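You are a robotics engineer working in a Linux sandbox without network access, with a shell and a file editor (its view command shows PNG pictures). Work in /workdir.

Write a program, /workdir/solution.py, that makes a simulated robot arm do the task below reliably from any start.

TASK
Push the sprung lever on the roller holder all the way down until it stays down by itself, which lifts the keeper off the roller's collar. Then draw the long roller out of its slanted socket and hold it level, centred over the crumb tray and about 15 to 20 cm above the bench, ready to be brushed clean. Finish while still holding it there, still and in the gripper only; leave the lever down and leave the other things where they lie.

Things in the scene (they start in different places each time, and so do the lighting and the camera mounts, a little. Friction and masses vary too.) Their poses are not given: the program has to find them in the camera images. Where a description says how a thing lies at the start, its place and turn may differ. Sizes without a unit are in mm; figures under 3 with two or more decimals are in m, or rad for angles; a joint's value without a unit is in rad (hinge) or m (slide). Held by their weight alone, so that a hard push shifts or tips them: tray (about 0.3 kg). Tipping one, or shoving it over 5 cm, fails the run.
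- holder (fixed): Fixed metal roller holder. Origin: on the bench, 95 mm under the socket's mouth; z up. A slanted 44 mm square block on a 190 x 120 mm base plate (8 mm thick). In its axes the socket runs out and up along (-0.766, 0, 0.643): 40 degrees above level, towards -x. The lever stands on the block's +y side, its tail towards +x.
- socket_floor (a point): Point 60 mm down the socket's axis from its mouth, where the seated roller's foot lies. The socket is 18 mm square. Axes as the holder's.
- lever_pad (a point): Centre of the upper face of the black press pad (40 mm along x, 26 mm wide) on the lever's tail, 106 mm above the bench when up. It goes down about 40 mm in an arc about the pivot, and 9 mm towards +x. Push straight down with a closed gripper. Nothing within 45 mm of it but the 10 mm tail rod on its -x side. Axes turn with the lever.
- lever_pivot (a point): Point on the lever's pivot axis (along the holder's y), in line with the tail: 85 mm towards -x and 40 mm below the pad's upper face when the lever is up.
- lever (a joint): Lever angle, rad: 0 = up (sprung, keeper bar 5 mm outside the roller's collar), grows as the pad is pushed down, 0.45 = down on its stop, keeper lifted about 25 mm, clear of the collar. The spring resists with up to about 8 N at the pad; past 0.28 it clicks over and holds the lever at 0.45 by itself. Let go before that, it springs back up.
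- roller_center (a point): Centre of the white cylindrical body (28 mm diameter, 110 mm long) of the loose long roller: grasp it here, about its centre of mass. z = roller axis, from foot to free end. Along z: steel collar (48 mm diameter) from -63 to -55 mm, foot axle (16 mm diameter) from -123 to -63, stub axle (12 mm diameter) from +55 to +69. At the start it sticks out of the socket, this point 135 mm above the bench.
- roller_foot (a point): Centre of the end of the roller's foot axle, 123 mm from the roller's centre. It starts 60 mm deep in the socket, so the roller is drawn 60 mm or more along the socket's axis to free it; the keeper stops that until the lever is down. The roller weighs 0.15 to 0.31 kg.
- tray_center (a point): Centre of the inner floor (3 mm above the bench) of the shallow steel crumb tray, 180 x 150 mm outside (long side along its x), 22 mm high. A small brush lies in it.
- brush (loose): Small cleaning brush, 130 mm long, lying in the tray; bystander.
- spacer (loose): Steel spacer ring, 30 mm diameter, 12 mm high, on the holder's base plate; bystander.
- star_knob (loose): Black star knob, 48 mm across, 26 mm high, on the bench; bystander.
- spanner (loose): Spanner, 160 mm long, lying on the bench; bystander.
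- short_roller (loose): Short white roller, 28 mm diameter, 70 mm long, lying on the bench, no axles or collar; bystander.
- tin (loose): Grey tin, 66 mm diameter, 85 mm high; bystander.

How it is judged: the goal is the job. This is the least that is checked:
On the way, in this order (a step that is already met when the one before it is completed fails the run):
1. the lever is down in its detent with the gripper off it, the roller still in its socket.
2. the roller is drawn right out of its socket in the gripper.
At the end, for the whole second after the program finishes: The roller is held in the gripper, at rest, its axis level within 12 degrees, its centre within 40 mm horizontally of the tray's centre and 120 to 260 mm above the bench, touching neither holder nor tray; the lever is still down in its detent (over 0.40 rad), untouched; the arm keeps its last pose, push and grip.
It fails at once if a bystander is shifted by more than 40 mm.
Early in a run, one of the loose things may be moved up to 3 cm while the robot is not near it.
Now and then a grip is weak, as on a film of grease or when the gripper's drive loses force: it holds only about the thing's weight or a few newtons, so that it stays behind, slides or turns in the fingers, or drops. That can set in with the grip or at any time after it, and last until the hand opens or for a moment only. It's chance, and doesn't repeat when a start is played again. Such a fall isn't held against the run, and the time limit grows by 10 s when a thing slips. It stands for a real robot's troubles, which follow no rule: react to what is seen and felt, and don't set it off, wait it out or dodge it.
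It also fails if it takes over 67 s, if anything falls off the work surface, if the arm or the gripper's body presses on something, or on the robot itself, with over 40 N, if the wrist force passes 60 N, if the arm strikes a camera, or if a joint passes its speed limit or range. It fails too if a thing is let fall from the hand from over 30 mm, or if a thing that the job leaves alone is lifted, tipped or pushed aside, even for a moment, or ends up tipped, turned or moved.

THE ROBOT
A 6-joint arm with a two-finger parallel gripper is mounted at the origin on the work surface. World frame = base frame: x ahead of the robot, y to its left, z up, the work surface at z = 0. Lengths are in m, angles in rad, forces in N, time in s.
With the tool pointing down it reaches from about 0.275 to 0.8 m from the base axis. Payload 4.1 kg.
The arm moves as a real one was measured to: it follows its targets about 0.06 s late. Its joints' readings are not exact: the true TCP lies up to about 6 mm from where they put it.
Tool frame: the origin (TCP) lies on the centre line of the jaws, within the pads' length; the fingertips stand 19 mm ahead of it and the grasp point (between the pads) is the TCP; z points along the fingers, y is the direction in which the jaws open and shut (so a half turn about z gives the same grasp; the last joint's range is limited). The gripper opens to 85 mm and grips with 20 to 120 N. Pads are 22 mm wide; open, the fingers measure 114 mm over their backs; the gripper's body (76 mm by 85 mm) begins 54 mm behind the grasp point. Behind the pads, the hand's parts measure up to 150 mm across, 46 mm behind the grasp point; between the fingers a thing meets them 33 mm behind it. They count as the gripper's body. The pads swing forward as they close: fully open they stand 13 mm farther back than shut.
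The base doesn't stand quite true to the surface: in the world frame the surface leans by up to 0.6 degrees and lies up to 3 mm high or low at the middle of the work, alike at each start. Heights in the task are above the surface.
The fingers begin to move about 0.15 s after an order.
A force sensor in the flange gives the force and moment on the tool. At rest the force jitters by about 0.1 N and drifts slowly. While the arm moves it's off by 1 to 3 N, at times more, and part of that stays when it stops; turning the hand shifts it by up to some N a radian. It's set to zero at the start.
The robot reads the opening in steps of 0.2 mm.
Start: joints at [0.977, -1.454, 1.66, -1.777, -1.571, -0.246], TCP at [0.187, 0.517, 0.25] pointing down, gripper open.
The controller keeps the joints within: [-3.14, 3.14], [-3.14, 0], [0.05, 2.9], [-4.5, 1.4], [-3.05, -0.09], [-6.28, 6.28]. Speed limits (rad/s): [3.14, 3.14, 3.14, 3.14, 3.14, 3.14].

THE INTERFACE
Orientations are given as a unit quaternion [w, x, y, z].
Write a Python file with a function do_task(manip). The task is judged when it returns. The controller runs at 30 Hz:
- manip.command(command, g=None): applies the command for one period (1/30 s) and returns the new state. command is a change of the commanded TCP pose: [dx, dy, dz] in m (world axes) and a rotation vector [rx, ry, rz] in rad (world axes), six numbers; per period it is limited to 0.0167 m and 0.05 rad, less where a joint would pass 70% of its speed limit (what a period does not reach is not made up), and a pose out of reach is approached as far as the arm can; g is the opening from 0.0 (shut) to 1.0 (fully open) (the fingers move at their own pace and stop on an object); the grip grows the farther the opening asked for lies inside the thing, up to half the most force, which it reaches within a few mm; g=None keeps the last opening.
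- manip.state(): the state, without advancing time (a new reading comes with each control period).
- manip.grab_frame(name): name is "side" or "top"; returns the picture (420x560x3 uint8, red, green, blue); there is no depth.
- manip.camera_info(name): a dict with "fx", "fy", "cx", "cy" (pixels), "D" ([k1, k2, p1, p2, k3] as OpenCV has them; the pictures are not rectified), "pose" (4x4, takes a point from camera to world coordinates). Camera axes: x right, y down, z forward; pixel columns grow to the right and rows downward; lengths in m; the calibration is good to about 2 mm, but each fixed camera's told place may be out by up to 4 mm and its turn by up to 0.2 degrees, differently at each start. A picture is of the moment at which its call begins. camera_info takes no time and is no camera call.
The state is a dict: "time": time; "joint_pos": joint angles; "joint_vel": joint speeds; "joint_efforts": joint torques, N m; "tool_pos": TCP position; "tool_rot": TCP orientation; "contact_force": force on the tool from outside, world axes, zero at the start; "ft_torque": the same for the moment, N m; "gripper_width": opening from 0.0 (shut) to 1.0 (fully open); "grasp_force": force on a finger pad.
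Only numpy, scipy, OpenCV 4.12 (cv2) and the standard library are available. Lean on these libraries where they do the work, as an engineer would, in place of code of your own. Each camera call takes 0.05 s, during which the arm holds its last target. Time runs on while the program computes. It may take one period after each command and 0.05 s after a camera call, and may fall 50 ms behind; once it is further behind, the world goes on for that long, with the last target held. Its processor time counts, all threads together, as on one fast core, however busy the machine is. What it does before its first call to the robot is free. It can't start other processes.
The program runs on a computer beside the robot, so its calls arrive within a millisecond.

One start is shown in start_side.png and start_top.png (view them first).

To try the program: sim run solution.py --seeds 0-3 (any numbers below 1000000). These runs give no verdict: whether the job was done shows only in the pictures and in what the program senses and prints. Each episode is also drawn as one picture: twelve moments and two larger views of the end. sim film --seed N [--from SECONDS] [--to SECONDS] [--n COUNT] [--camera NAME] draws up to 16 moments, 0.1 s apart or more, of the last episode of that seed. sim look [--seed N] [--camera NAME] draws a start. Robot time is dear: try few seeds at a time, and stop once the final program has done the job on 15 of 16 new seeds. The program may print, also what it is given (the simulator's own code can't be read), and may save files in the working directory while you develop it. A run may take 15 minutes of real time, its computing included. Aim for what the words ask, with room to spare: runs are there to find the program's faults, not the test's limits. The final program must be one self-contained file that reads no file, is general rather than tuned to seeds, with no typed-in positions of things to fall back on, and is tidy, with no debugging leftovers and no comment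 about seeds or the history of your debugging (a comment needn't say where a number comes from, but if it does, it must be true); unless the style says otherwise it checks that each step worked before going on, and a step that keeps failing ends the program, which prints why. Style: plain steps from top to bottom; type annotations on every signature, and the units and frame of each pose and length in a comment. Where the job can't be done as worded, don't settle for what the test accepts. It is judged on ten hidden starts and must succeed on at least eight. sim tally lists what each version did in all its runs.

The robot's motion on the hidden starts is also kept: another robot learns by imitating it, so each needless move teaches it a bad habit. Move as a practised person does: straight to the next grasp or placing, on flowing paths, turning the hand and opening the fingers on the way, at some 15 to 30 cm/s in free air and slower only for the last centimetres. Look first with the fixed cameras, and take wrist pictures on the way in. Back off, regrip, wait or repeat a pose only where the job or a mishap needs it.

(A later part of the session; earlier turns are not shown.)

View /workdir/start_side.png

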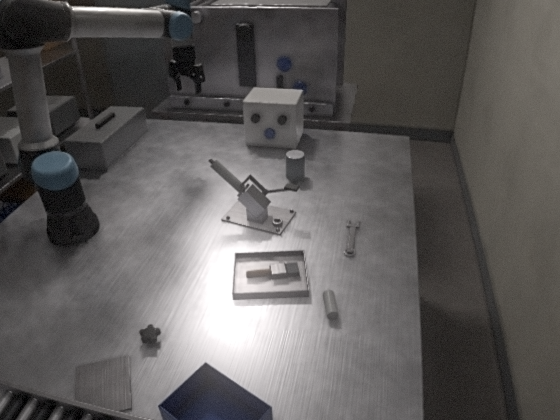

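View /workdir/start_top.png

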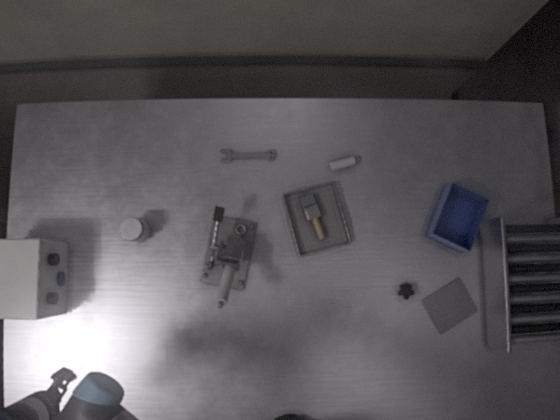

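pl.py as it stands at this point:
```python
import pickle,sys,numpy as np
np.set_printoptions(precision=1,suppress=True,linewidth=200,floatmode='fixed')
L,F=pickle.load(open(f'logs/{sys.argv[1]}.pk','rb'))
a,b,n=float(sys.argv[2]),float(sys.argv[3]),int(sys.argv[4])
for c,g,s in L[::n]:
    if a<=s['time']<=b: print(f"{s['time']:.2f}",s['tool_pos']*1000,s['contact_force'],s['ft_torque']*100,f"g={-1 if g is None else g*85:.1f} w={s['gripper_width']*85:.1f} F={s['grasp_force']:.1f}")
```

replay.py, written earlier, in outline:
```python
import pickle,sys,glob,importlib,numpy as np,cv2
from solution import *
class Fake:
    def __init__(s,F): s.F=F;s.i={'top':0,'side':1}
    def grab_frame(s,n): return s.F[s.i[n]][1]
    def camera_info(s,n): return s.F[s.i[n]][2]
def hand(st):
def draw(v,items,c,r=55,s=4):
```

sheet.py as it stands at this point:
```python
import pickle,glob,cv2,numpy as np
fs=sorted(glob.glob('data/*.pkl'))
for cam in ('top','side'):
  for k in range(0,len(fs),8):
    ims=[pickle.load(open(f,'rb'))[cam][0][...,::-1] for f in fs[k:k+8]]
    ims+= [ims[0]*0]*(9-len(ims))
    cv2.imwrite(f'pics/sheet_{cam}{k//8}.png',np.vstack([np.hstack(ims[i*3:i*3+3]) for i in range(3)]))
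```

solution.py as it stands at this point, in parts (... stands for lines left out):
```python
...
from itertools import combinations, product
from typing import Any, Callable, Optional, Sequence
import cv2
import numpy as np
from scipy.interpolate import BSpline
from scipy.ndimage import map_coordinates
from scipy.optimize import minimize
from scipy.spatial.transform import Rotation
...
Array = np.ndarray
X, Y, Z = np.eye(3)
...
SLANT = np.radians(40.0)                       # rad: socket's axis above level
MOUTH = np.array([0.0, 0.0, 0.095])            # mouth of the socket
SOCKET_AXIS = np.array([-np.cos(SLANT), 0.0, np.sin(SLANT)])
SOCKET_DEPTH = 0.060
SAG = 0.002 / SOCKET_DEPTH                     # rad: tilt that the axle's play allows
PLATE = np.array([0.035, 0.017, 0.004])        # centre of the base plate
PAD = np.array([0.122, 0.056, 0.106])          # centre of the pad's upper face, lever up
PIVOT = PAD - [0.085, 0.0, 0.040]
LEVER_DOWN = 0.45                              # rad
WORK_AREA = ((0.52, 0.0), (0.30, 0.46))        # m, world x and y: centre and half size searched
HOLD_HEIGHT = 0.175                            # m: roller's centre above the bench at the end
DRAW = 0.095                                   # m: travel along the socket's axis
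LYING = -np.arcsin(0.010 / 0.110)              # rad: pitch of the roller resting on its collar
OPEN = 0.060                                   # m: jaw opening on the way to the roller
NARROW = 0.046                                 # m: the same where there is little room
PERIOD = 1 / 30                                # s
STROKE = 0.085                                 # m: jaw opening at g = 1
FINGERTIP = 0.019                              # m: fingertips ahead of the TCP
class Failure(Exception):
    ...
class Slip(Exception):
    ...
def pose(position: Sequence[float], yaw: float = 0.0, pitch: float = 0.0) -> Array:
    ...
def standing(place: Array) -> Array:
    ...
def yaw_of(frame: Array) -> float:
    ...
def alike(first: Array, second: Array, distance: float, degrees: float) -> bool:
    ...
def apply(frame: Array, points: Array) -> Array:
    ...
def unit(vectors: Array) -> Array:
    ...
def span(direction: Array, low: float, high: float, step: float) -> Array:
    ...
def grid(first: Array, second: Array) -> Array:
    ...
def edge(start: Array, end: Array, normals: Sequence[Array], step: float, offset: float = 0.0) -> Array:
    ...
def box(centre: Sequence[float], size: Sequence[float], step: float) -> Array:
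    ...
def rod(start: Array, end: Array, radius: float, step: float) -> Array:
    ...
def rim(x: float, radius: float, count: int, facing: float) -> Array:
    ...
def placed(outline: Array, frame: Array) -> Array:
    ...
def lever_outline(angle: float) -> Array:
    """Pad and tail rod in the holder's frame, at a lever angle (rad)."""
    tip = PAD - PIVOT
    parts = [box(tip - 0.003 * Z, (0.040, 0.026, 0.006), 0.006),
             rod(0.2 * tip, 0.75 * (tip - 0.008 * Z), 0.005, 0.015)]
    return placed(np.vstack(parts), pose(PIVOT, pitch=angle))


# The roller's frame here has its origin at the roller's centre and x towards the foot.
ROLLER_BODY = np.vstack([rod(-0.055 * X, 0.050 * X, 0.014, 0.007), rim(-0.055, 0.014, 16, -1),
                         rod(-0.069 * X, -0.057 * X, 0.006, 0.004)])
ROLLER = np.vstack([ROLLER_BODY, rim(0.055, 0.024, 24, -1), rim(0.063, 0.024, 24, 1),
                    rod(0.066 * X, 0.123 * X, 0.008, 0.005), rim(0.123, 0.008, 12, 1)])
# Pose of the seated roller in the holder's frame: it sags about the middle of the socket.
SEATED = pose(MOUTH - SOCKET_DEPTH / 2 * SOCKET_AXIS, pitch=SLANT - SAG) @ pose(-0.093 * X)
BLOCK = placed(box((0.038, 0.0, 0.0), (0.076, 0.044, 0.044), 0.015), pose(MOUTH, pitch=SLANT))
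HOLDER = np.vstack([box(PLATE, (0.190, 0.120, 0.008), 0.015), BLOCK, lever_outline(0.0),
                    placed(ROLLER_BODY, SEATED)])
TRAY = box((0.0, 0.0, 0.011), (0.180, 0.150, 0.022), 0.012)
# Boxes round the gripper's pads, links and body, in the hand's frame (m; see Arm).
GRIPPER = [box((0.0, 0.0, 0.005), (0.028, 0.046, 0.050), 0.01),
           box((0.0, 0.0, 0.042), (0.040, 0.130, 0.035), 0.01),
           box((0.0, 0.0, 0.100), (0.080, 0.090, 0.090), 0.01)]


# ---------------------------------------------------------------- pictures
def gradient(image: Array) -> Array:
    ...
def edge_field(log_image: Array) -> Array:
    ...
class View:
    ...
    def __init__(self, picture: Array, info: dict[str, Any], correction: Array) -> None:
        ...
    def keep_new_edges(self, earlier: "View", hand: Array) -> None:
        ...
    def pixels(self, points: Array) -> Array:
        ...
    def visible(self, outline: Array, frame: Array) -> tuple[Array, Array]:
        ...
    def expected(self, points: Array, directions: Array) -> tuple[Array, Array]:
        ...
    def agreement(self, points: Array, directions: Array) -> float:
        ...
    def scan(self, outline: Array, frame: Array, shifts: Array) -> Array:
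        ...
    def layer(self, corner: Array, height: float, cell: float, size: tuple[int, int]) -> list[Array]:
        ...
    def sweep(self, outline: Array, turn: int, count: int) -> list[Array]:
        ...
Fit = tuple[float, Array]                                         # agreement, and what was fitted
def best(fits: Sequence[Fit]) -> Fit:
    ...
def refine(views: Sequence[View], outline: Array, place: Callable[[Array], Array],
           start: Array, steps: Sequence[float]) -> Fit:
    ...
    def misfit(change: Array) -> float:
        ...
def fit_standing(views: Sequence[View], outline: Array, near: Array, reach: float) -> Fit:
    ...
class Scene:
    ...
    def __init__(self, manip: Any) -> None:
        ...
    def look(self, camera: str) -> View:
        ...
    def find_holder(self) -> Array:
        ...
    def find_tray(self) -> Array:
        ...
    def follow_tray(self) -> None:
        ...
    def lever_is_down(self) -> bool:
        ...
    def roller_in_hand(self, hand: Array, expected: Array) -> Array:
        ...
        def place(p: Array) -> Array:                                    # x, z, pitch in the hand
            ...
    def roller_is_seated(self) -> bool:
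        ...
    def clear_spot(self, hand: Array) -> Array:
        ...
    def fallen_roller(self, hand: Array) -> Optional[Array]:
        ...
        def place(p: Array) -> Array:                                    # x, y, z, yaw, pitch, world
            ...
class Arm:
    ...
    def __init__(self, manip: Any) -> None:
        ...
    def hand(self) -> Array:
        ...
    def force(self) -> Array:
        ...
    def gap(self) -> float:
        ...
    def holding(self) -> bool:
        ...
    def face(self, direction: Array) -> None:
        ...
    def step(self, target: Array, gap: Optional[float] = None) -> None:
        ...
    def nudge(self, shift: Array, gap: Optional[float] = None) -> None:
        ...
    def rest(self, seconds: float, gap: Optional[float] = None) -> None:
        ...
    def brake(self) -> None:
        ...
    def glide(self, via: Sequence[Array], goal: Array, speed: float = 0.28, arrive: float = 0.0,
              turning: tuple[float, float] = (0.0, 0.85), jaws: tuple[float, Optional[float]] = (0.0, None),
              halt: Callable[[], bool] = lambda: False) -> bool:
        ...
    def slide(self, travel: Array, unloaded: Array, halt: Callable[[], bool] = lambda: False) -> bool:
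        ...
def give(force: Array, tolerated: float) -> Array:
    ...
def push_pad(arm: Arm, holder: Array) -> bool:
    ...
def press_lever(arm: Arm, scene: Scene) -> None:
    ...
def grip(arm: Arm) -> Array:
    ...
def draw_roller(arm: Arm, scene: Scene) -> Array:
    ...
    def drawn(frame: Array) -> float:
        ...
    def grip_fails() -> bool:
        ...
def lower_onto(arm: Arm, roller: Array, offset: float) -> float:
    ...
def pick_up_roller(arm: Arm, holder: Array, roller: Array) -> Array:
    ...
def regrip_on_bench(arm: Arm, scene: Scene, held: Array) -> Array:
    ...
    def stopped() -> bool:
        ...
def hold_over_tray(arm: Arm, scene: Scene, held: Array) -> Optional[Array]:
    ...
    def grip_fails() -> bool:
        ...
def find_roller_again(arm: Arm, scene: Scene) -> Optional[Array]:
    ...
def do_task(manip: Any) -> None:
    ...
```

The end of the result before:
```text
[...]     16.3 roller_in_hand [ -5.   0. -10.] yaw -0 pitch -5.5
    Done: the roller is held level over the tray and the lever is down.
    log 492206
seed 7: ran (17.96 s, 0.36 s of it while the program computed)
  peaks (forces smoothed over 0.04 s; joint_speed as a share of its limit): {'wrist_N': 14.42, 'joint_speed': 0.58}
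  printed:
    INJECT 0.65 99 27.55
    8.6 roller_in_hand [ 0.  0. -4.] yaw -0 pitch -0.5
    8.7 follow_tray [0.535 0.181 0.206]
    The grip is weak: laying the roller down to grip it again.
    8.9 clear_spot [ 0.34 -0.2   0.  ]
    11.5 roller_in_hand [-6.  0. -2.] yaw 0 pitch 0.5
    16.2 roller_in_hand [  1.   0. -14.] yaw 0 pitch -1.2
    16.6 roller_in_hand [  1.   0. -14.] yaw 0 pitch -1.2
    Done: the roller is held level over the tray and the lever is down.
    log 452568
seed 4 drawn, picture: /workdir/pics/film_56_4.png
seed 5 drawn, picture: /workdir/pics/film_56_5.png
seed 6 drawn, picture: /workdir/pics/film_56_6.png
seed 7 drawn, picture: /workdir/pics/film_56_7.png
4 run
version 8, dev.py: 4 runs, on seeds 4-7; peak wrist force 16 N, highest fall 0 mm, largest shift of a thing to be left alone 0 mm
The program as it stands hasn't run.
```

```bash
cd /workdir; python3 pl.py 464159 6.4 10.6 3|cut -c1-140
```

```bash
cd /workdir; sed -n '/^class Arm/,$p' solution.py; awk 'length>120' solution.py
```

```text
6.42 [407.7 -77.0 133.1] [ 5.8 -1.2 -2.2] [ -20.7 -132.2  -16.2] g=40.0 w=46.4 F=0.0
6.52 [407.7 -77.0 133.1] [ 5.8 -1.3 -2.2] [ -19.5 -131.4  -14.3] g=35.5 w=42.0 F=0.0
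6.62 [407.8 -77.0 133.1] [ 5.8 -1.4 -2.3] [ -21.2 -131.5  -14.8] g=31.0 w=37.6 F=0.1
6.72 [407.7 -77.0 133.1] [ 5.5 -1.9 -2.0] [ -23.2 -126.0  -12.1] g=26.5 w=33.1 F=0.1
6.82 [407.7 -77.3 133.2] [ 3.2 -9.2  1.4] [-178.3  -27.6  100.1] g=22.0 w=28.7 F=3.9
6.92 [407.7 -78.0 133.3] [ 3.9 -5.7  1.3] [-108.8  -37.7   43.8] g=10.0 w=26.4 F=58.7
7.02 [407.6 -78.1 133.3] [ 5.3 -4.8 -0.4] [-94.1 -88.7  31.6] g=10.0 w=26.4 F=58.7
7.12 [407.1 -78.1 133.9] [ 7.7 -4.9 -4.2] [ -93.0 -198.7   26.1] g=10.0 w=27.1 F=26.2
7.22 [404.2 -77.9 136.1] [ 7.1 -4.3 -3.6] [ -78.6 -174.1   17.8] g=10.0 w=27.4 F=15.7
7.32 [402.3 -77.7 137.9] [ 6.3 -3.8 -3.1] [ -77.3 -157.1   16.0] g=10.0 w=27.4 F=15.5
7.42 [403.1 -77.8 137.1] [ 4.1 -4.0 -0.9] [-73.2 -86.9  20.3] g=10.0 w=27.4 F=15.4
7.52 [405.3 -78.0 135.3] [ 4.5 -3.7 -1.2] [-76.1 -88.9  20.9] g=10.0 w=27.4 F=15.5
7.62 [407.1 -78.1 133.7] [ 4.4 -4.8 -1.5] [-84.7 -90.4  24.9] g=10.0 w=27.4 F=15.4
7.72 [407.7 -78.2 133.2] [ 4.2 -4.2 -1.5] [-80.4 -89.9  24.4] g=60.0 w=27.4 F=15.4
7.82 [407.7 -78.2 133.2] [ 4.2 -4.3 -1.6] [-83.7 -92.1  25.6] g=60.0 w=27.4 F=15.4
7.92 [407.7 -78.0 133.2] [ 5.7 -1.4 -2.3] [ -20.7 -129.1  -12.3] g=60.0 w=38.1 F=0.0
8.02 [407.7 -77.9 133.1] [ 5.5 -1.3 -2.2] [ -21.1 -130.4  -11.5] g=60.0 w=52.9 F=0.0
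8.12 [407.7 -77.9 133.2] [ 5.5 -2.2 -2.4] [ -25.5 -131.3   -9.1] g=60.0 w=60.0 F=0.0
8.22 [407.7 -77.0 133.1] [ 5.4 -1.5 -2.4] [ -18.6 -131.8  -14.3] g=46.0 w=60.0 F=0.0
8.32 [407.7 -77.0 133.1] [ 5.7 -1.5 -2.3] [ -20.7 -130.9  -12.7] g=44.5 w=58.6 F=0.0
8.42 [407.7 -77.0 133.1] [ 5.5 -1.3 -2.3] [ -21.9 -130.7  -14.0] g=40.0 w=46.4 F=0.0
8.52 [407.7 -77.0 133.1] [ 5.6 -1.4 -2.3] [ -19.9 -131.9  -15.4] g=35.5 w=42.0 F=0.0
8.62 [407.7 -77.0 133.1] [ 5.7 -1.2 -2.4] [ -19.7 -133.1  -16.4] g=31.0 w=37.6 F=0.0
8.72 [407.7 -77.0 133.1] [ 5.5 -1.9 -1.8] [ -25.9 -122.0   -8.6] g=26.5 w=33.1 F=0.1
8.82 [407.7 -77.3 133.2] [ 2.6 -9.0  1.9] [-171.9  -18.0   99.8] g=22.0 w=28.7 F=3.8
8.92 [407.6 -78.0 133.4] [ 3.6 -6.1  2.1] [-110.3  -26.7   47.2] g=10.0 w=26.4 F=58.7
9.02 [407.6 -78.1 133.4] [ 4.6 -5.2  0.0] [-93.9 -79.6  36.0] g=10.0 w=26.4 F=58.7
9.12 [407.1 -78.1 133.9] [ 8.4 -4.2 -3.9] [ -90.4 -216.2   22.6] g=10.0 w=26.3 F=58.8
9.22 [404.3 -77.8 136.1] [ 7.1 -3.7 -4.7] [ -80.5 -188.8   10.7] g=10.0 w=26.3 F=58.9
9.32 [398.9 -77.4 140.5] [ 6.7 -2.7 -4.2] [ -58.6 -172.1    2.6] g=10.0 w=26.3 F=58.9
9.42 [390.8 -76.8 147.3] [ 6.2 -1.2 -4.7] [ -37.0 -167.4  -11.5] g=10.0 w=26.3 F=58.9
9.52 [380.5 -76.0 155.9] [ 6.2 -1.9 -4.6] [ -22.3 -162.3  -15.5] g=10.0 w=26.3 F=58.9
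9.62 [369.2 -75.2 165.5] [ 6.3 -1.7 -3.4] [ -21.7 -157.9  -16.3] g=10.0 w=26.3 F=58.9
9.72 [358.2 -74.5 174.8] [ 6.7 -1.0 -4.0] [ -21.7 -157.0  -16.0] g=10.0 w=26.3 F=58.9
9.82 [348.7 -73.9 182.8] [ 5.1 -1.4 -3.9] [ -22.4 -151.6  -17.2] g=10.0 w=26.3 F=58.9
9.92 [341.7 -73.4 188.8] [ 5.7 -0.9 -3.8] [ -22.8 -151.5  -17.3] g=10.0 w=26.3 F=58.9
10.02 [337.4 -73.1 192.4] [ 5.8 -1.2 -3.6] [ -16.8 -152.2  -16.5] g=10.0 w=26.3 F=59.0
10.12 [335.5 -73.0 194.0] [ 6.2 -1.2 -3.7] [ -24.2 -154.0  -16.5] g=10.0 w=27.3 F=18.8
10.22 [335.1 -72.9 194.2] [ 6.0 -1.4 -4.1] [ -24.2 -155.8  -16.4] g=10.0 w=26.3 F=60.9
10.52 [335.1 -72.8 195.7] [ 5.5 -1.0 -5.4] [ -24.0 -170.4  -16.9] g=10.0 w=26.3 F=60.9
```

```text
class Arm:
    """The robot. Its hand frame lies at the TCP, with y across the jaws and z back along the fingers."""

    def __init__(self, manip: Any) -> None:
        self.manip = manip
        self.state = manip.state()
        self.mount = np.diag([1.0, -1.0, -1.0])        # hand's axes in the tool frame
        self.target = self.hand()                      # commanded pose of the hand
        self.speed = 0.0                               # m/s at the end of the last glide
        self.shift = np.zeros(3)                       # m, world: the last period's move
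        self.slack = 0                                 # periods for which the pads have pressed weakly

    def hand(self) -> Array:
        """Measured pose of the hand."""
        result = pose(self.state["tool_pos"])
        result[:3, :3] = Rotation.from_quat(self.state["tool_rot"], scalar_first=True).as_matrix() @ self.mount
        return result

    def force(self) -> Array:
        """Force on the tool (N, world axes)."""
        return np.asarray(self.state["contact_force"])

    def gap(self) -> float:
        """Opening of the jaws (m)."""
        return self.state["gripper_width"] * STROKE

    def holding(self) -> bool:
        """Whether the jaws stand as far apart as the roller's body is thick."""
        return 0.022 < self.gap() < 0.033

    def face(self, direction: Array) -> None:
        """Of the two like hand frames half a turn apart, use the one with x nearer to a world direction."""
        if self.target[:3, 0] @ direction < 0:
            half_turn = pose(np.zeros(3), np.pi)
            self.mount, self.target = self.mount @ half_turn[:3, :3], self.target @ half_turn

    def step(self, target: Array, gap: Optional[float] = None) -> None:
        """Command a hand pose, and a jaw opening (m), for one period."""
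        turn = Rotation.from_matrix(target[:3, :3] @ self.target[:3, :3].T).as_rotvec()
        self.shift, self.target = target[:3, 3] - self.target[:3, 3], target
        self.state = self.manip.command([*self.shift, *turn], None if gap is None else gap / STROKE)
        self.slack = self.slack + 1 if self.state["grasp_force"] < 20 else 0

    def nudge(self, shift: Array, gap: Optional[float] = None) -> None:
        """Shift the hand (m, world axes) within one period."""
        self.step(pose(shift) @ self.target, gap)
        self.speed = 0.0

    def rest(self, seconds: float, gap: Optional[float] = None) -> None:
        """Keep still, ordering a jaw opening (m) if one is given."""
        for _ in range(round(seconds / PERIOD)):
            self.nudge(np.zeros(3), gap)

    def brake(self) -> None:
        """Bring an interrupted move to a gentle stop."""
        for shift in np.linspace(self.shift, np.zeros(3), 6)[1:]:
            self.nudge(shift)

    def glide(self, via: Sequence[Array], goal: Array, speed: float = 0.28, arrive: float = 0.0,
              turning: tuple[float, float] = (0.0, 0.85), jaws: tuple[float, Optional[float]] = (0.0, None),
              halt: Callable[[], bool] = lambda: False) -> bool:
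        """Move on a smooth curve that rounds the `via` points (m, world) to a hand pose.

        The hand turns between the shares `turning` of the way and arrives at `arrive` m/s. `jaws` is a
        share of the way and the opening (m) to order there. Returns False if `halt` stopped the move.
        """
        start = self.target
        corners = np.array([start[:3, 3], *via, goal[:3, 3]])
        degree = min(3, len(corners) - 1)
        knots = np.r_[np.zeros(degree), np.linspace(0, 1, len(corners) - degree + 1), np.ones(degree)]
        path = BSpline(knots, corners, degree)(np.linspace(0, 1, 200))
        way = np.r_[0, np.cumsum(np.linalg.norm(np.diff(path, axis=0), axis=1) + 1e-6)]
        turn = Rotation.from_matrix(goal[:3, :3] @ start[:3, :3].T).as_rotvec()
        turn_time = 1.5 * np.linalg.norm(turn) / 1.2 / (turning[1] - turning[0])    # at most 1.2 rad/s
        speed = min(speed, way[-1] / max(turn_time, PERIOD))
        done, now, self.speed = 0.0, self.speed, 0.0                                # m, m/s
        speed_up, slow_down = 0.6, 0.5                                              # m/s^2
        while done < way[-1]:
            now = min(speed, now + speed_up * PERIOD, np.sqrt(arrive ** 2 + 2 * slow_down * (way[-1] - done)))
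            done = min(way[-1], done + now * PERIOD)
            share = np.clip((done / way[-1] - turning[0]) / (turning[1] - turning[0]), 0, 1)
            target = pose([np.interp(done, way, axis) for axis in path.T])
            target[:3, :3] = cv2.Rodrigues(turn * share ** 2 * (3 - 2 * share))[0] @ start[:3, :3]
            self.step(target, jaws[1] if done >= jaws[0] * way[-1] else None)
            if halt():
                return False
        self.speed = arrive
        return True

    def slide(self, travel: Array, unloaded: Array, halt: Callable[[], bool] = lambda: False) -> bool:
        """Move the gripped roller straight by `travel` (m, world), giving way to sideways forces.

        `unloaded` is the force reading (N) without contact. Returns False if blocked or halted.
        """
        axis, count = unit(travel), max(14, round(float(np.linalg.norm(travel)) / 0.075 / PERIOD))
        for i in range(count):
            force = self.force() - unloaded
            if force @ axis < -20 or halt():
                return False
            self.nudge(travel * (1 - np.cos(2 * np.pi * (i + 0.5) / count)) / count
                       + give(force - axis * (force @ axis), 3.0))
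        return True


def give(force: Array, tolerated: float) -> Array:
    """Shift (m) for one period that yields to the part of a force above `tolerated` (N)."""
    return unit(force) * np.clip((np.linalg.norm(force) - tolerated) * 0.00004, 0.0, 0.001)


# ---------------------------------------------------------------- the steps

def push_pad(arm: Arm, holder: Array) -> bool:
    """Push the pad down to its stop with shut fingers; True if both the click and the stop were felt."""
    above = holder @ pose(PAD + [0.003, 0.0, FINGERTIP + 0.012])
    start, end = arm.target[:3, 3], above[:3, 3]
    over = np.r_[(start[:2] + 2 * end[:2]) / 3, 0.26]                # m, world: clear of the roller's tip
    arm.face(holder[:3, 0])
    arm.glide([over, end + 0.10 * Z], above, arrive=0.05, jaws=(0.2, 0.0))
    unloaded, touched, clicked = arm.force(), None, False            # touched: hand's height (m) at contact
    down = holder[:3, :3] @ [0.17, 0.0, -1.0]                        # follows the pad's arc
    while arm.target[2, 3] > end[2] - 0.065:
        push, height = (arm.force() - unloaded)[2], arm.hand()[2, 3]
        if touched is None and push > 3:
            touched = height
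        travel = 0.0 if touched is None else touched - height
        clicked = clicked or (travel > 0.012 and push < 2)
        if push > (5 if clicked else 25):
            return clicked
        arm.nudge(down * PERIOD * (0.05 if travel < 0.025 else 0.02))
    return False


def press_lever(arm: Arm, scene: Scene) -> None:
    """Put the lever into its detent. If that was not felt, lift off, look, and if need be push once more."""
    for _ in range(2):
        if push_pad(arm, scene.holder):
            return
        arm.glide([], scene.holder @ pose(PAD + 0.11 * Z))
        arm.rest(0.1)
        if scene.lever_is_down():
            return
    raise Failure("the lever does not stay down")


def grip(arm: Arm) -> Array:
    """Close on the roller, letting the hand centre itself. Returns the force reading (N) before contact."""
    arm.rest(0.13, NARROW)
    unloaded, across, order = arm.force(), arm.target[:3, 1], NARROW  # order: jaw opening, m
    for _ in range(90):
        sideways = across * ((arm.force() - unloaded) @ across)
        if np.linalg.norm(sideways) < 4 or arm.holding():
            order = max(0.010, order - 0.0015)
        arm.nudge(give(sideways, 1.5), order)
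        if arm.state["grasp_force"] > 45 or arm.gap() < 0.020 or order == 0.010:
            break
    arm.rest(PERIOD, 0.010)
    if not arm.holding():
        raise Slip("the jaws did not close on the roller's body")
    return unloaded


def draw_roller(arm: Arm, scene: Scene) -> Array:
    """Grip the roller in its socket and draw it right out. Returns its pose in the hand's frame."""
    seated, axis = scene.holder @ SEATED, scene.holder[:3, :3] @ SOCKET_AXIS

    def drawn(frame: Array) -> float:
        """How far (m) a pose lies out from the seated roller's, along the socket."""
        return float((frame[:3, 3] - seated[:3, 3]) @ axis)

    def grip_fails() -> bool:
        """The roller has left the pads, or they go slack while the socket can still take it back."""
        return not arm.holding() or (arm.slack > 2 and drawn(arm.target) < SOCKET_DEPTH - 0.010)

    start, unloaded = arm.target[:3, 3], arm.force()
    via = [np.r_[start[:2], max(start[2], 0.19)], apply(scene.holder, np.array([0.09, 0.02, 0.24])),
           apply(seated, 0.11 * Z), apply(seated, 0.05 * Z)]
    arm.face(seated[:3, 0])
    if not arm.glide(via, seated, turning=(0.15, 0.8), jaws=(0.25, OPEN),
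                     halt=lambda: np.linalg.norm(arm.force() - unloaded) > 30):
        raise Slip("the hand met something on its way to the roller")
    for _ in range(4):
        unloaded, held = grip(arm), np.eye(4)
        if arm.slide(DRAW * axis, unloaded, grip_fails):
            arm.rest(PERIOD)
            # The fingers may hide much of the roller here, so only a large slip is believed.
            seen = scene.roller_in_hand(arm.hand(), held)
            held = held if alike(seen, held, 0.018, 12) else seen
            if arm.holding() and drawn(arm.hand() @ held) > SOCKET_DEPTH + 0.005:
                return held
        if not arm.holding():
            raise Slip("the roller slid out of the fingers at the socket")
        print("The roller did not come out with the hand: gripping it again.")
        # Seat it first, so that it cannot fall when the jaws open.
        arm.slide(-drawn(arm.target) * axis, unloaded)
        if drawn(arm.target) > SOCKET_DEPTH - 0.008:                 # the foot is out, against the block
            arm.slide((DRAW + 0.01 - drawn(arm.target)) * axis, unloaded)
            return held
        arm.rest(0.4, OPEN)
        arm.glide([], seated, speed=0.15)
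    raise Failure("the roller does not come out of its socket")


def lower_onto(arm: Arm, roller: Array, offset: float) -> float:
    """Lower the open jaws round a lying roller, `offset` (m) from its centre, as far as they will go.

    Returns how far (m) the fingertips reach past the roller's axis.
    """
    grasp = roller @ pose(offset * X)
    grasp[2, 3] = max(grasp[2, 3], FINGERTIP + 0.005)
    arm.face(grasp[:3, 0])
    if arm.target[2, 3] > 0.2:
        via = [np.r_[apply(grasp, 0.10 * Z)[:2], 0.26], apply(grasp, 0.12 * Z)]
    else:
        via = [apply(arm.target, 0.03 * Z), apply(grasp, 0.055 * Z)]
    unloaded = arm.force()
    arm.glide(via, grasp @ pose(0.036 * Z), arrive=0.03, turning=(0.0, 0.75), jaws=(0.0, NARROW),
              halt=lambda: np.linalg.norm(arm.force() - unloaded) > 15)
    unloaded = arm.force()
    if not arm.glide([], grasp, speed=0.03, halt=lambda: np.linalg.norm(arm.force() - unloaded) > 5):
        arm.glide([], arm.hand() @ pose(0.002 * Z))
    return FINGERTIP - apply(np.linalg.inv(roller), arm.target[:3, 3])[2]


def pick_up_roller(arm: Arm, holder: Array, roller: Array) -> Array:
    """Pick up the fallen roller. Returns its pose in the hand's frame."""
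    reach: dict[float, float] = {}                                   # m past the axis, by offset
    for offset in (0.0, -0.030, 0.030):
        reach[offset] = lower_onto(arm, roller, offset)
        if reach[offset] > 0.007:
            break
    else:
        deepest = max(reach, key=reach.get)
        if reach[deepest] < 0.002:
            raise Failure("the fingers cannot get round the fallen roller")
        if deepest != offset:
            lower_onto(arm, roller, deepest)
    grip(arm)
    held = np.linalg.inv(arm.target) @ roller
    # An end that lies under the block or the lever has to come out before it can go up.
    middle = apply(holder, np.array([0.05, 0.02, 0.0]))              # m, world
    ends = apply(roller, span(X, -0.069, 0.123, 0.064))
    if np.linalg.norm((ends - middle)[:, :2], axis=1).min() < 0.09:
        away = unit((roller[:3, 3] - middle) * [1, 1, 0])
        arm.glide([arm.target[:3, 3] + 0.02 * Z], pose(0.06 * away + 0.035 * Z) @ arm.target, speed=0.12, arrive=0.05)
    return held


def regrip_on_bench(arm: Arm, scene: Scene, held: Array) -> Array:
    """Lay the weakly held roller on bare bench and grip it anew. Returns its pose in the hand's frame."""
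    print("The grip is weak: laying the roller down to grip it again.")
    start, unloaded = arm.target[:3, 3], arm.force()
    spot, height = scene.clear_spot(arm.target), max(start[2], 0.20)         # m, world
    low = pose(spot + (FINGERTIP + 0.006) * Z, yaw_of(arm.target))

    def stopped() -> bool:
        return not arm.holding() or np.linalg.norm(arm.force() - unloaded) > 14

    via = [np.r_[start[:2], height], spot + height * Z, spot + 0.15 * Z]
    if arm.glide(via, low @ pose(0.03 * Z), speed=0.2, arrive=0.04, turning=(0.0, 0.7), halt=stopped):
        arm.glide([], low, speed=0.04, halt=stopped)
    if not arm.holding():
        raise Slip("the roller fell out of the fingers")
    held = scene.roller_in_hand(arm.hand(), held)
    if arm.target[2, 3] > 0.045:                                             # stopped too high to let go
        return held
    arm.rest(0.4, OPEN)
    arm.glide([], arm.hand() @ pose((held[0, 3], 0.0, 0.001)), speed=0.1)
    grip(arm)
    return pose(-0.007 * Z, pitch=LYING)


def hold_over_tray(arm: Arm, scene: Scene, held: Array) -> Optional[Array]:
    """Carry the roller over the tray and check it there. `held` is its pose in the hand's frame.

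    Returns None when the job is done, or the latest `held` if the grip has become too weak to trust.
    """
    # Change the roller's heading no more than it takes to show the side camera its whole length.
    sight = scene.tray[:2] - scene.first["side"].eye[:2]
    yaw = yaw_of(arm.target)
    askew = (yaw - np.arctan2(sight[1], sight[0])) % np.pi - np.pi / 2
    goal = pose((*scene.tray[:2], HOLD_HEIGHT), yaw - askew + np.clip(askew, -0.35, 0.35))
    start, end = arm.target[:3, 3], (goal @ np.linalg.inv(held))[:3, 3]
    clear = 0.235                                                    # m, world z: passes over the holder
    via = [np.r_[start[:2], clear], np.r_[0.7 * start[:2] + 0.3 * end[:2], clear],
           np.r_[0.2 * start[:2] + 0.8 * end[:2], clear - 0.03]]
    unloaded = arm.force()

    def grip_fails() -> bool:
        if np.linalg.norm(arm.force() - unloaded) > 35:
            raise Failure("the roller has caught on something")
        return not arm.holding() or arm.slack > 8

    turning = (0.0, 0.55) if start[2] > 0.15 else (0.25, 0.9)
    if not arm.glide(via, goal @ np.linalg.inv(held), speed=0.22, turning=turning, halt=grip_fails):
        arm.brake()
    for _ in range(6):
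        if not grip_fails():
            arm.rest(0.2)
        if not arm.holding():
            raise Slip("the roller fell out of the fingers")
        if grip_fails():
            break
        lever_down = scene.lever_is_down()
        before, held = held, scene.roller_in_hand(arm.hand(), held)
        arm.rest(PERIOD)
        if not alike(arm.hand() @ held, goal, 0.015, 6):
            arm.glide([], goal @ np.linalg.inv(held), speed=0.15, turning=(0.0, 1.0), halt=grip_fails)
        elif alike(held, before, 0.012, 4) and arm.holding() and arm.slack == 0:
            if not lever_down:
                raise Failure("the lever has come up again")
            return None
    return held


def find_roller_again(arm: Arm, scene: Scene) -> Optional[Array]:
    """Take the arm out of the cameras' way. Returns the fallen roller's pose, or None if it is seated."""
    arm.rest(0.2, NARROW)
    start = arm.target[:3, 3]
    lookout = pose((0.26, np.copysign(0.26, start[1]), 0.26), yaw_of(arm.target))      # m, world
    arm.glide([apply(arm.target, 0.04 * Z), np.r_[start[:2], 0.26]], lookout, turning=(0.2, 0.9))
    arm.rest(0.15)
    if scene.roller_is_seated():
        return None
    before = None
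    for _ in range(16):
        roller = scene.fallen_roller(arm.hand())
        if roller is not None and before is not None and alike(roller, before, 0.004, 5):
            return roller
        before = roller
    raise Failure("the roller was not found lying still")


def do_task(manip: Any) -> None:
    """Do the job; if the roller slips, take it again."""
    try:
        scene, arm = Scene(manip), Arm(manip)
        press_lever(arm, scene)
        fallen, held = None, None          # the roller's pose on the bench, and in a weak grip
        for _ in range(5):
            try:
                if held is not None:
                    held = regrip_on_bench(arm, scene, held)
                elif fallen is not None:
                    held = pick_up_roller(arm, scene.holder, fallen)
                else:
                    held = draw_roller(arm, scene)
                    scene.follow_tray()
                held = hold_over_tray(arm, scene, held)
                if held is None:
                    print("Done: the roller is held level over the tray and the lever is down.")
                    return
            except Slip as slip:
                print(f"Looking for the roller: {slip}.")
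                fallen, held = find_roller_again(arm, scene), None
                scene.follow_tray()
                if not scene.lever_is_down():
                    press_lever(arm, scene)
                    arm.glide([], pose(0.18 * Z) @ arm.target)
        raise Failure("the roller keeps slipping")
    except Failure as failure:
        print(f"Stopped: {failure}.")
```

```bash
cd /workdir; python3 - <<'E'
s=open('solution.py').read()
def rep(a,b):
    global s
    assert s.count(a)==1,a
    s=s.replace(a,b)
rep('["grasp_force"] < 20','["grasp_force"] < 30')
a=s.index("    unloaded, touched, clicked");b=s.index("def press_lever")
s=s[:a]+'''    unloaded, touched, clicked = arm.force(), False, False
    down = holder[:3, :3] @ [0.17, 0.0, -1.0]                        # follows the pad's arc
    depth = 0.0                                                      # m of the fingertips below the raised pad
    while depth < 0.052:
        push, depth = (arm.force() - unloaded)[2], PAD[2] + FINGERTIP - arm.hand()[2, 3]
        touched = touched or push > 3
        clicked = clicked or (touched and depth > 0.014 and push < 2)
        if push > (5 if clicked else 25):
            return clicked
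        arm.nudge(down * PERIOD * (0.05 if depth < 0.022 else 0.02))
    return False


'''+s[b:]
open('solution.py','w').write(s)
E
cat > tt.py <<'E'
from replay import *
import solution as S
D=[]
for f in sorted(glob.glob('logs/*.pk')):
    L,F=pickle.load(open(f,'rb'));m=Fake(F);sc=Scene(m)
    i=[i for i in range(2,len(F)-1) if F[i][0]=='top' and F[i+1][0]=='side'][0]
    m.i={'top':0,'side':1};v0=[sc.look('top'),sc.look('side')];m.i={'top':i,'side':i+1}
    D.append((f,sc.tray,v0,[sc.look('top'),sc.look('side')]))
ims=[]
for f,t,v0,v1 in D:
    a=fit_standing(v0,TRAY,t,.04);b=fit_standing(v1,TRAY,t,.04)
    print(f,round(a[0],2),round(b[0],2),((a[1]-t)[:2]*1000).round(),((b[1]-t)[:2]*1000).round())
    if np.linalg.norm((b[1]-t)[:2])>.006: ims+=[draw(v,[(TRAY,standing(t)),(TRAY,standing(b[1]))],[*t[:2],0]) for v in v0+v1]
sheet(ims[:16])
E
python3 tt.py
```

View /workdir/pics/z.png

```text
logs/452568.pk 0.54 0.54 [-0.  0.] [-0.  0.]
logs/455216.pk 0.54 0.66 [ 2. -1.] [ 1. -2.]
logs/455848.pk 0.57 0.55 [-0. -2.] [-0. -2.]
logs/460096.pk 0.49 0.53 [0. 1.] [1. 1.]
logs/462295.pk 0.5 0.5 [1. 3.] [1. 5.]
logs/464159.pk 0.72 0.74 [ 0. -1.] [ 0. -1.]
logs/464286.pk 0.55 0.56 [-2. -0.] [-2. -1.]
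logs/464882.pk 0.51 0.45 [-6.  4.] [ 3. -2.]
logs/465008.pk 0.51 0.51 [ -6. -12.] [ -5. -11.]
logs/469069.pk 0.54 0.56 [ 3. -0.] [-2.  1.]
logs/470321.pk 0.72 0.59 [ 1. -0.] [ 2. -1.]
logs/477158.pk 0.67 0.66 [-0. -4.] [ 0. -4.]
logs/477174.pk 0.59 0.59 [-2. -1.] [-1. -1.]
logs/478140.pk 0.47 0.48 [-0. -3.] [ -9. -15.]
logs/486118.pk 0.55 0.55 [-0.  1.] [-1.  1.]
logs/486193.pk 0.57 0.52 [1. 3.] [1. 3.]
logs/486487.pk 0.6 0.52 [-0.  1.] [ 4. -8.]
logs/486915.pk 0.6 0.59 [-0.  2.] [-0.  2.]
logs/489285.pk 0.51 0.35 [ 8. -2.] [  6. -12.]
logs/492206.pk 0.6 0.6 [-1. -0.] [-1. -1.]
logs/492512.pk 0.54 0.5 [-1. -4.] [ 3. -6.]
```

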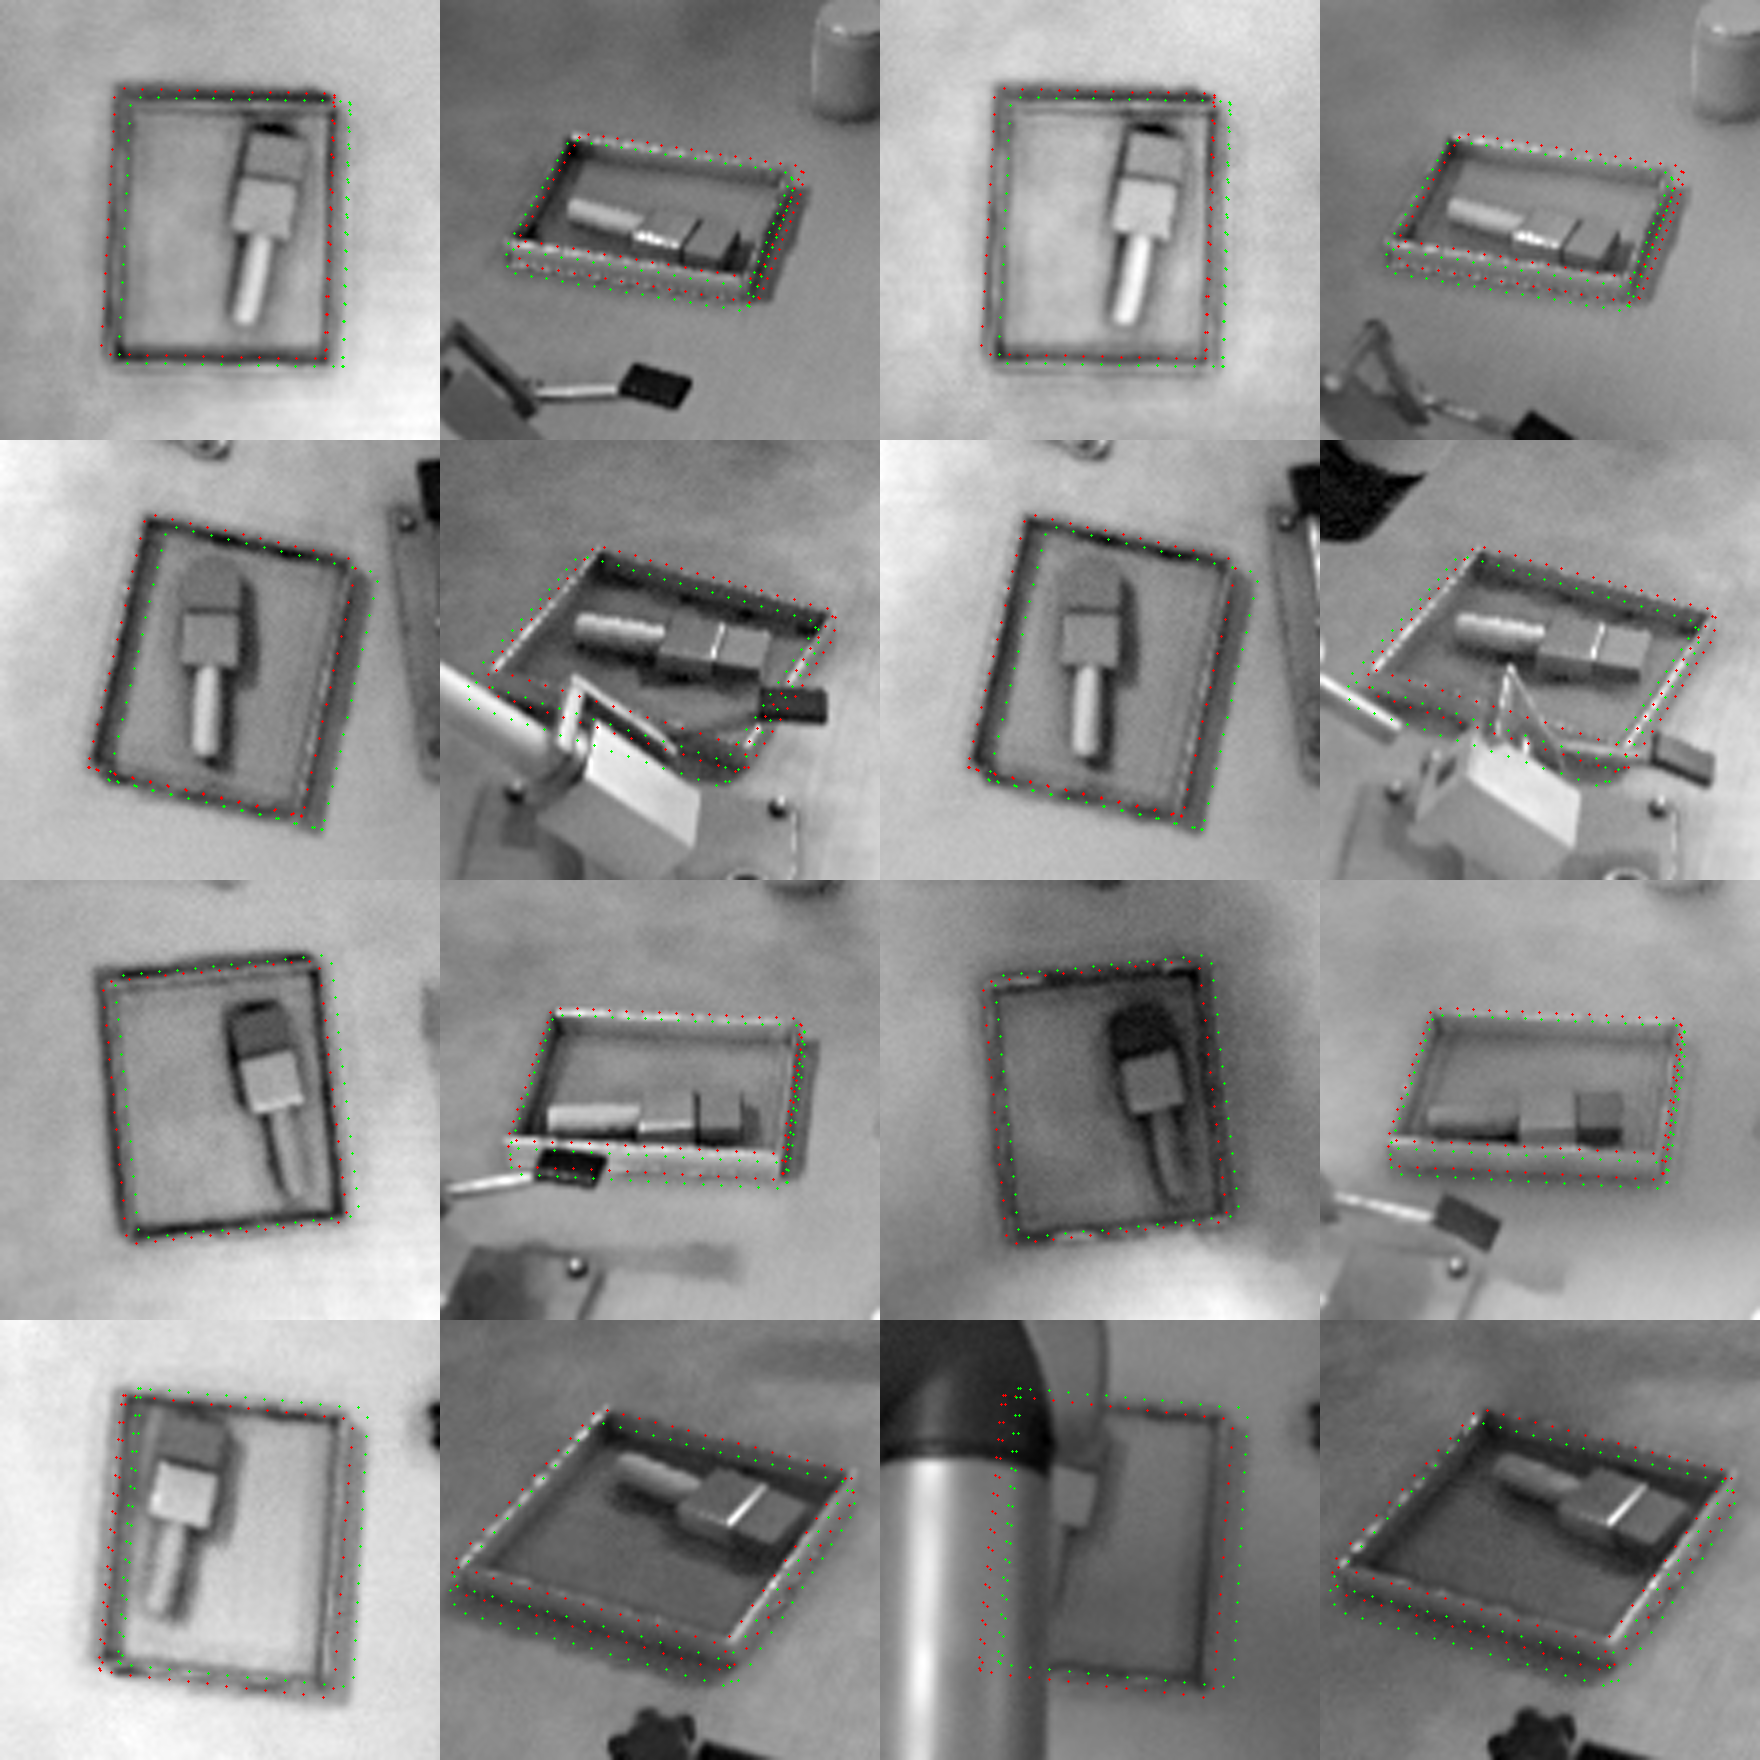

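```bash
cd /workdir; python3 - <<'E'
s=open('solution.py').read()
a="TRAY = box((0.0, 0.0, 0.011), (0.180, 0.150, 0.022), 0.012)\n"
assert a in s
s=s.replace(a,'''TRAY_INSIDE = box((0.0, 0.0, 0.0125), (0.170, 0.140, 0.019), 0.012)
TRAY_INSIDE[:, 6:12] *= -1                     # its faces look inwards
TRAY = np.vstack([box((0.0, 0.0, 0.011), (0.180, 0.150, 0.022), 0.012), TRAY_INSIDE])
''')
open('solution.py','w').write(s)
E
python3 tt.py; python3 - <<'E'
from replay import *
for f in sorted(glob.glob('data/*.pkl')):
    d=pickle.load(open(f,'rb'));m=Fake([(n,d[n][0],d[n+'_info']) for n in('top','side')]);sc=Scene(m);top,side=sc.first.values()
    print(sc.tray,np.array([fit_standing([top,side],TRAY,p,.014)[0] for p in top.sweep(TRAY,180,4)]),np.array([fit_standing([top],HOLDER,p,.004)[0] for p in top.sweep(HOLDER,360,3)]),round(fit_standing([side],HOLDER,np.r_[sc.holder[:2,3],yaw_of(sc.holder)],.02)[0],2))
E
```

```text
logs/452568.pk 0.48 0.49 [1. 0.] [1. 0.]
logs/455216.pk 0.48 0.58 [ 3. -7.] [-0. -4.]
logs/455848.pk 0.52 0.52 [-3. -3.] [-3. -3.]
logs/460096.pk 0.42 0.45 [4. 1.] [-0.  0.]
logs/462295.pk 0.48 0.48 [ 1. -3.] [ 1. -3.]
logs/464159.pk 0.62 0.64 [-1. -3.] [-1. -2.]
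logs/464286.pk 0.46 0.47 [ 1. -3.] [ 0. -2.]
logs/464882.pk 0.5 0.41 [-0. -0.] [ 5. -5.]
logs/465008.pk 0.47 0.46 [-13.  -2.] [-12.  -1.]
logs/469069.pk 0.52 0.52 [4. 4.] [4. 4.]
logs/470321.pk 0.63 0.51 [-0. -0.] [ 0. -1.]
logs/477158.pk 0.59 0.6 [-2.  2.] [-2.  2.]
logs/477174.pk 0.57 0.57 [-1. -1.] [-0. -0.]
logs/478140.pk 0.46 0.5 [0. 1.] [0. 0.]
logs/486118.pk 0.51 0.51 [-0.  1.] [-2. -1.]
logs/486193.pk 0.52 0.48 [-0.  3.] [-0. -0.]
logs/486487.pk 0.51 0.45 [-5. -1.] [ -6. -10.]
logs/486915.pk 0.51 0.52 [ 3. -3.] [ 4. -3.]
logs/489285.pk 0.49 0.35 [-0. -2.] [ -3. -18.]
logs/492206.pk 0.48 0.49 [-4. -0.] [-6.  1.]
logs/492512.pk 0.49 0.46 [-2. -4.] [-1. -5.]
[ 0.491 -0.096 -0.026] [0.623 0.623 0.623 0.623] [0.441 0.14  0.184] 0.56
[0.522 0.252 0.003] [0.418 0.263 0.418 0.281] [0.354 0.189 0.227] 0.48
[ 0.475 -0.231 -0.477] [0.488 0.477 0.385 0.489] [0.406 0.24  0.17 ] 0.53
[ 0.595 -0.269 -0.112] [0.513 0.513 0.259 0.516] [0.473 0.234 0.172] 0.48
[0.504 0.285 0.032] [0.637 0.637 0.637 0.244] [0.29  0.188 0.205] 0.57
[ 0.581  0.035 -0.192] [0.457 0.457 0.457 0.457] [0.45  0.197 0.18 ] 0.49
[ 0.455 -0.097  0.079] [0.524 0.312 0.524 0.312] [0.446 0.446 0.191] 0.36
[ 0.512 -0.171 -0.089] [0.52  0.494 0.52  0.504] [0.42  0.189 0.189] 0.48
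[0.536 0.18  0.208] [0.502 0.502 0.502 0.501] [0.473 0.256 0.193] 0.53
[0.461 0.204 0.331] [0.573 0.573 0.585 0.329] [0.405 0.405 0.16 ] 0.54
[ 0.502 -0.136  0.032] [0.554 0.491 0.554 0.491] [0.421 0.198 0.155] 0.42
[ 0.468 -0.166 -0.338] [0.538 0.519 0.538 0.511] [0.424 0.209 0.163] 0.41
[0.525 0.238 0.016] [0.419 0.295 0.248 0.424] [0.403 0.294 0.207] 0.55
[ 0.649  0.269 -0.111] [0.605 0.605 0.605 0.605] [0.375 0.197 0.152] 0.54
[0.578 0.19  0.236] [0.467 0.275 0.464 0.467] [0.432 0.285 0.265] 0.53
[ 0.421 -0.099 -0.009] [0.551 0.551 0.264 0.532] [0.489 0.216 0.183] 0.48
```

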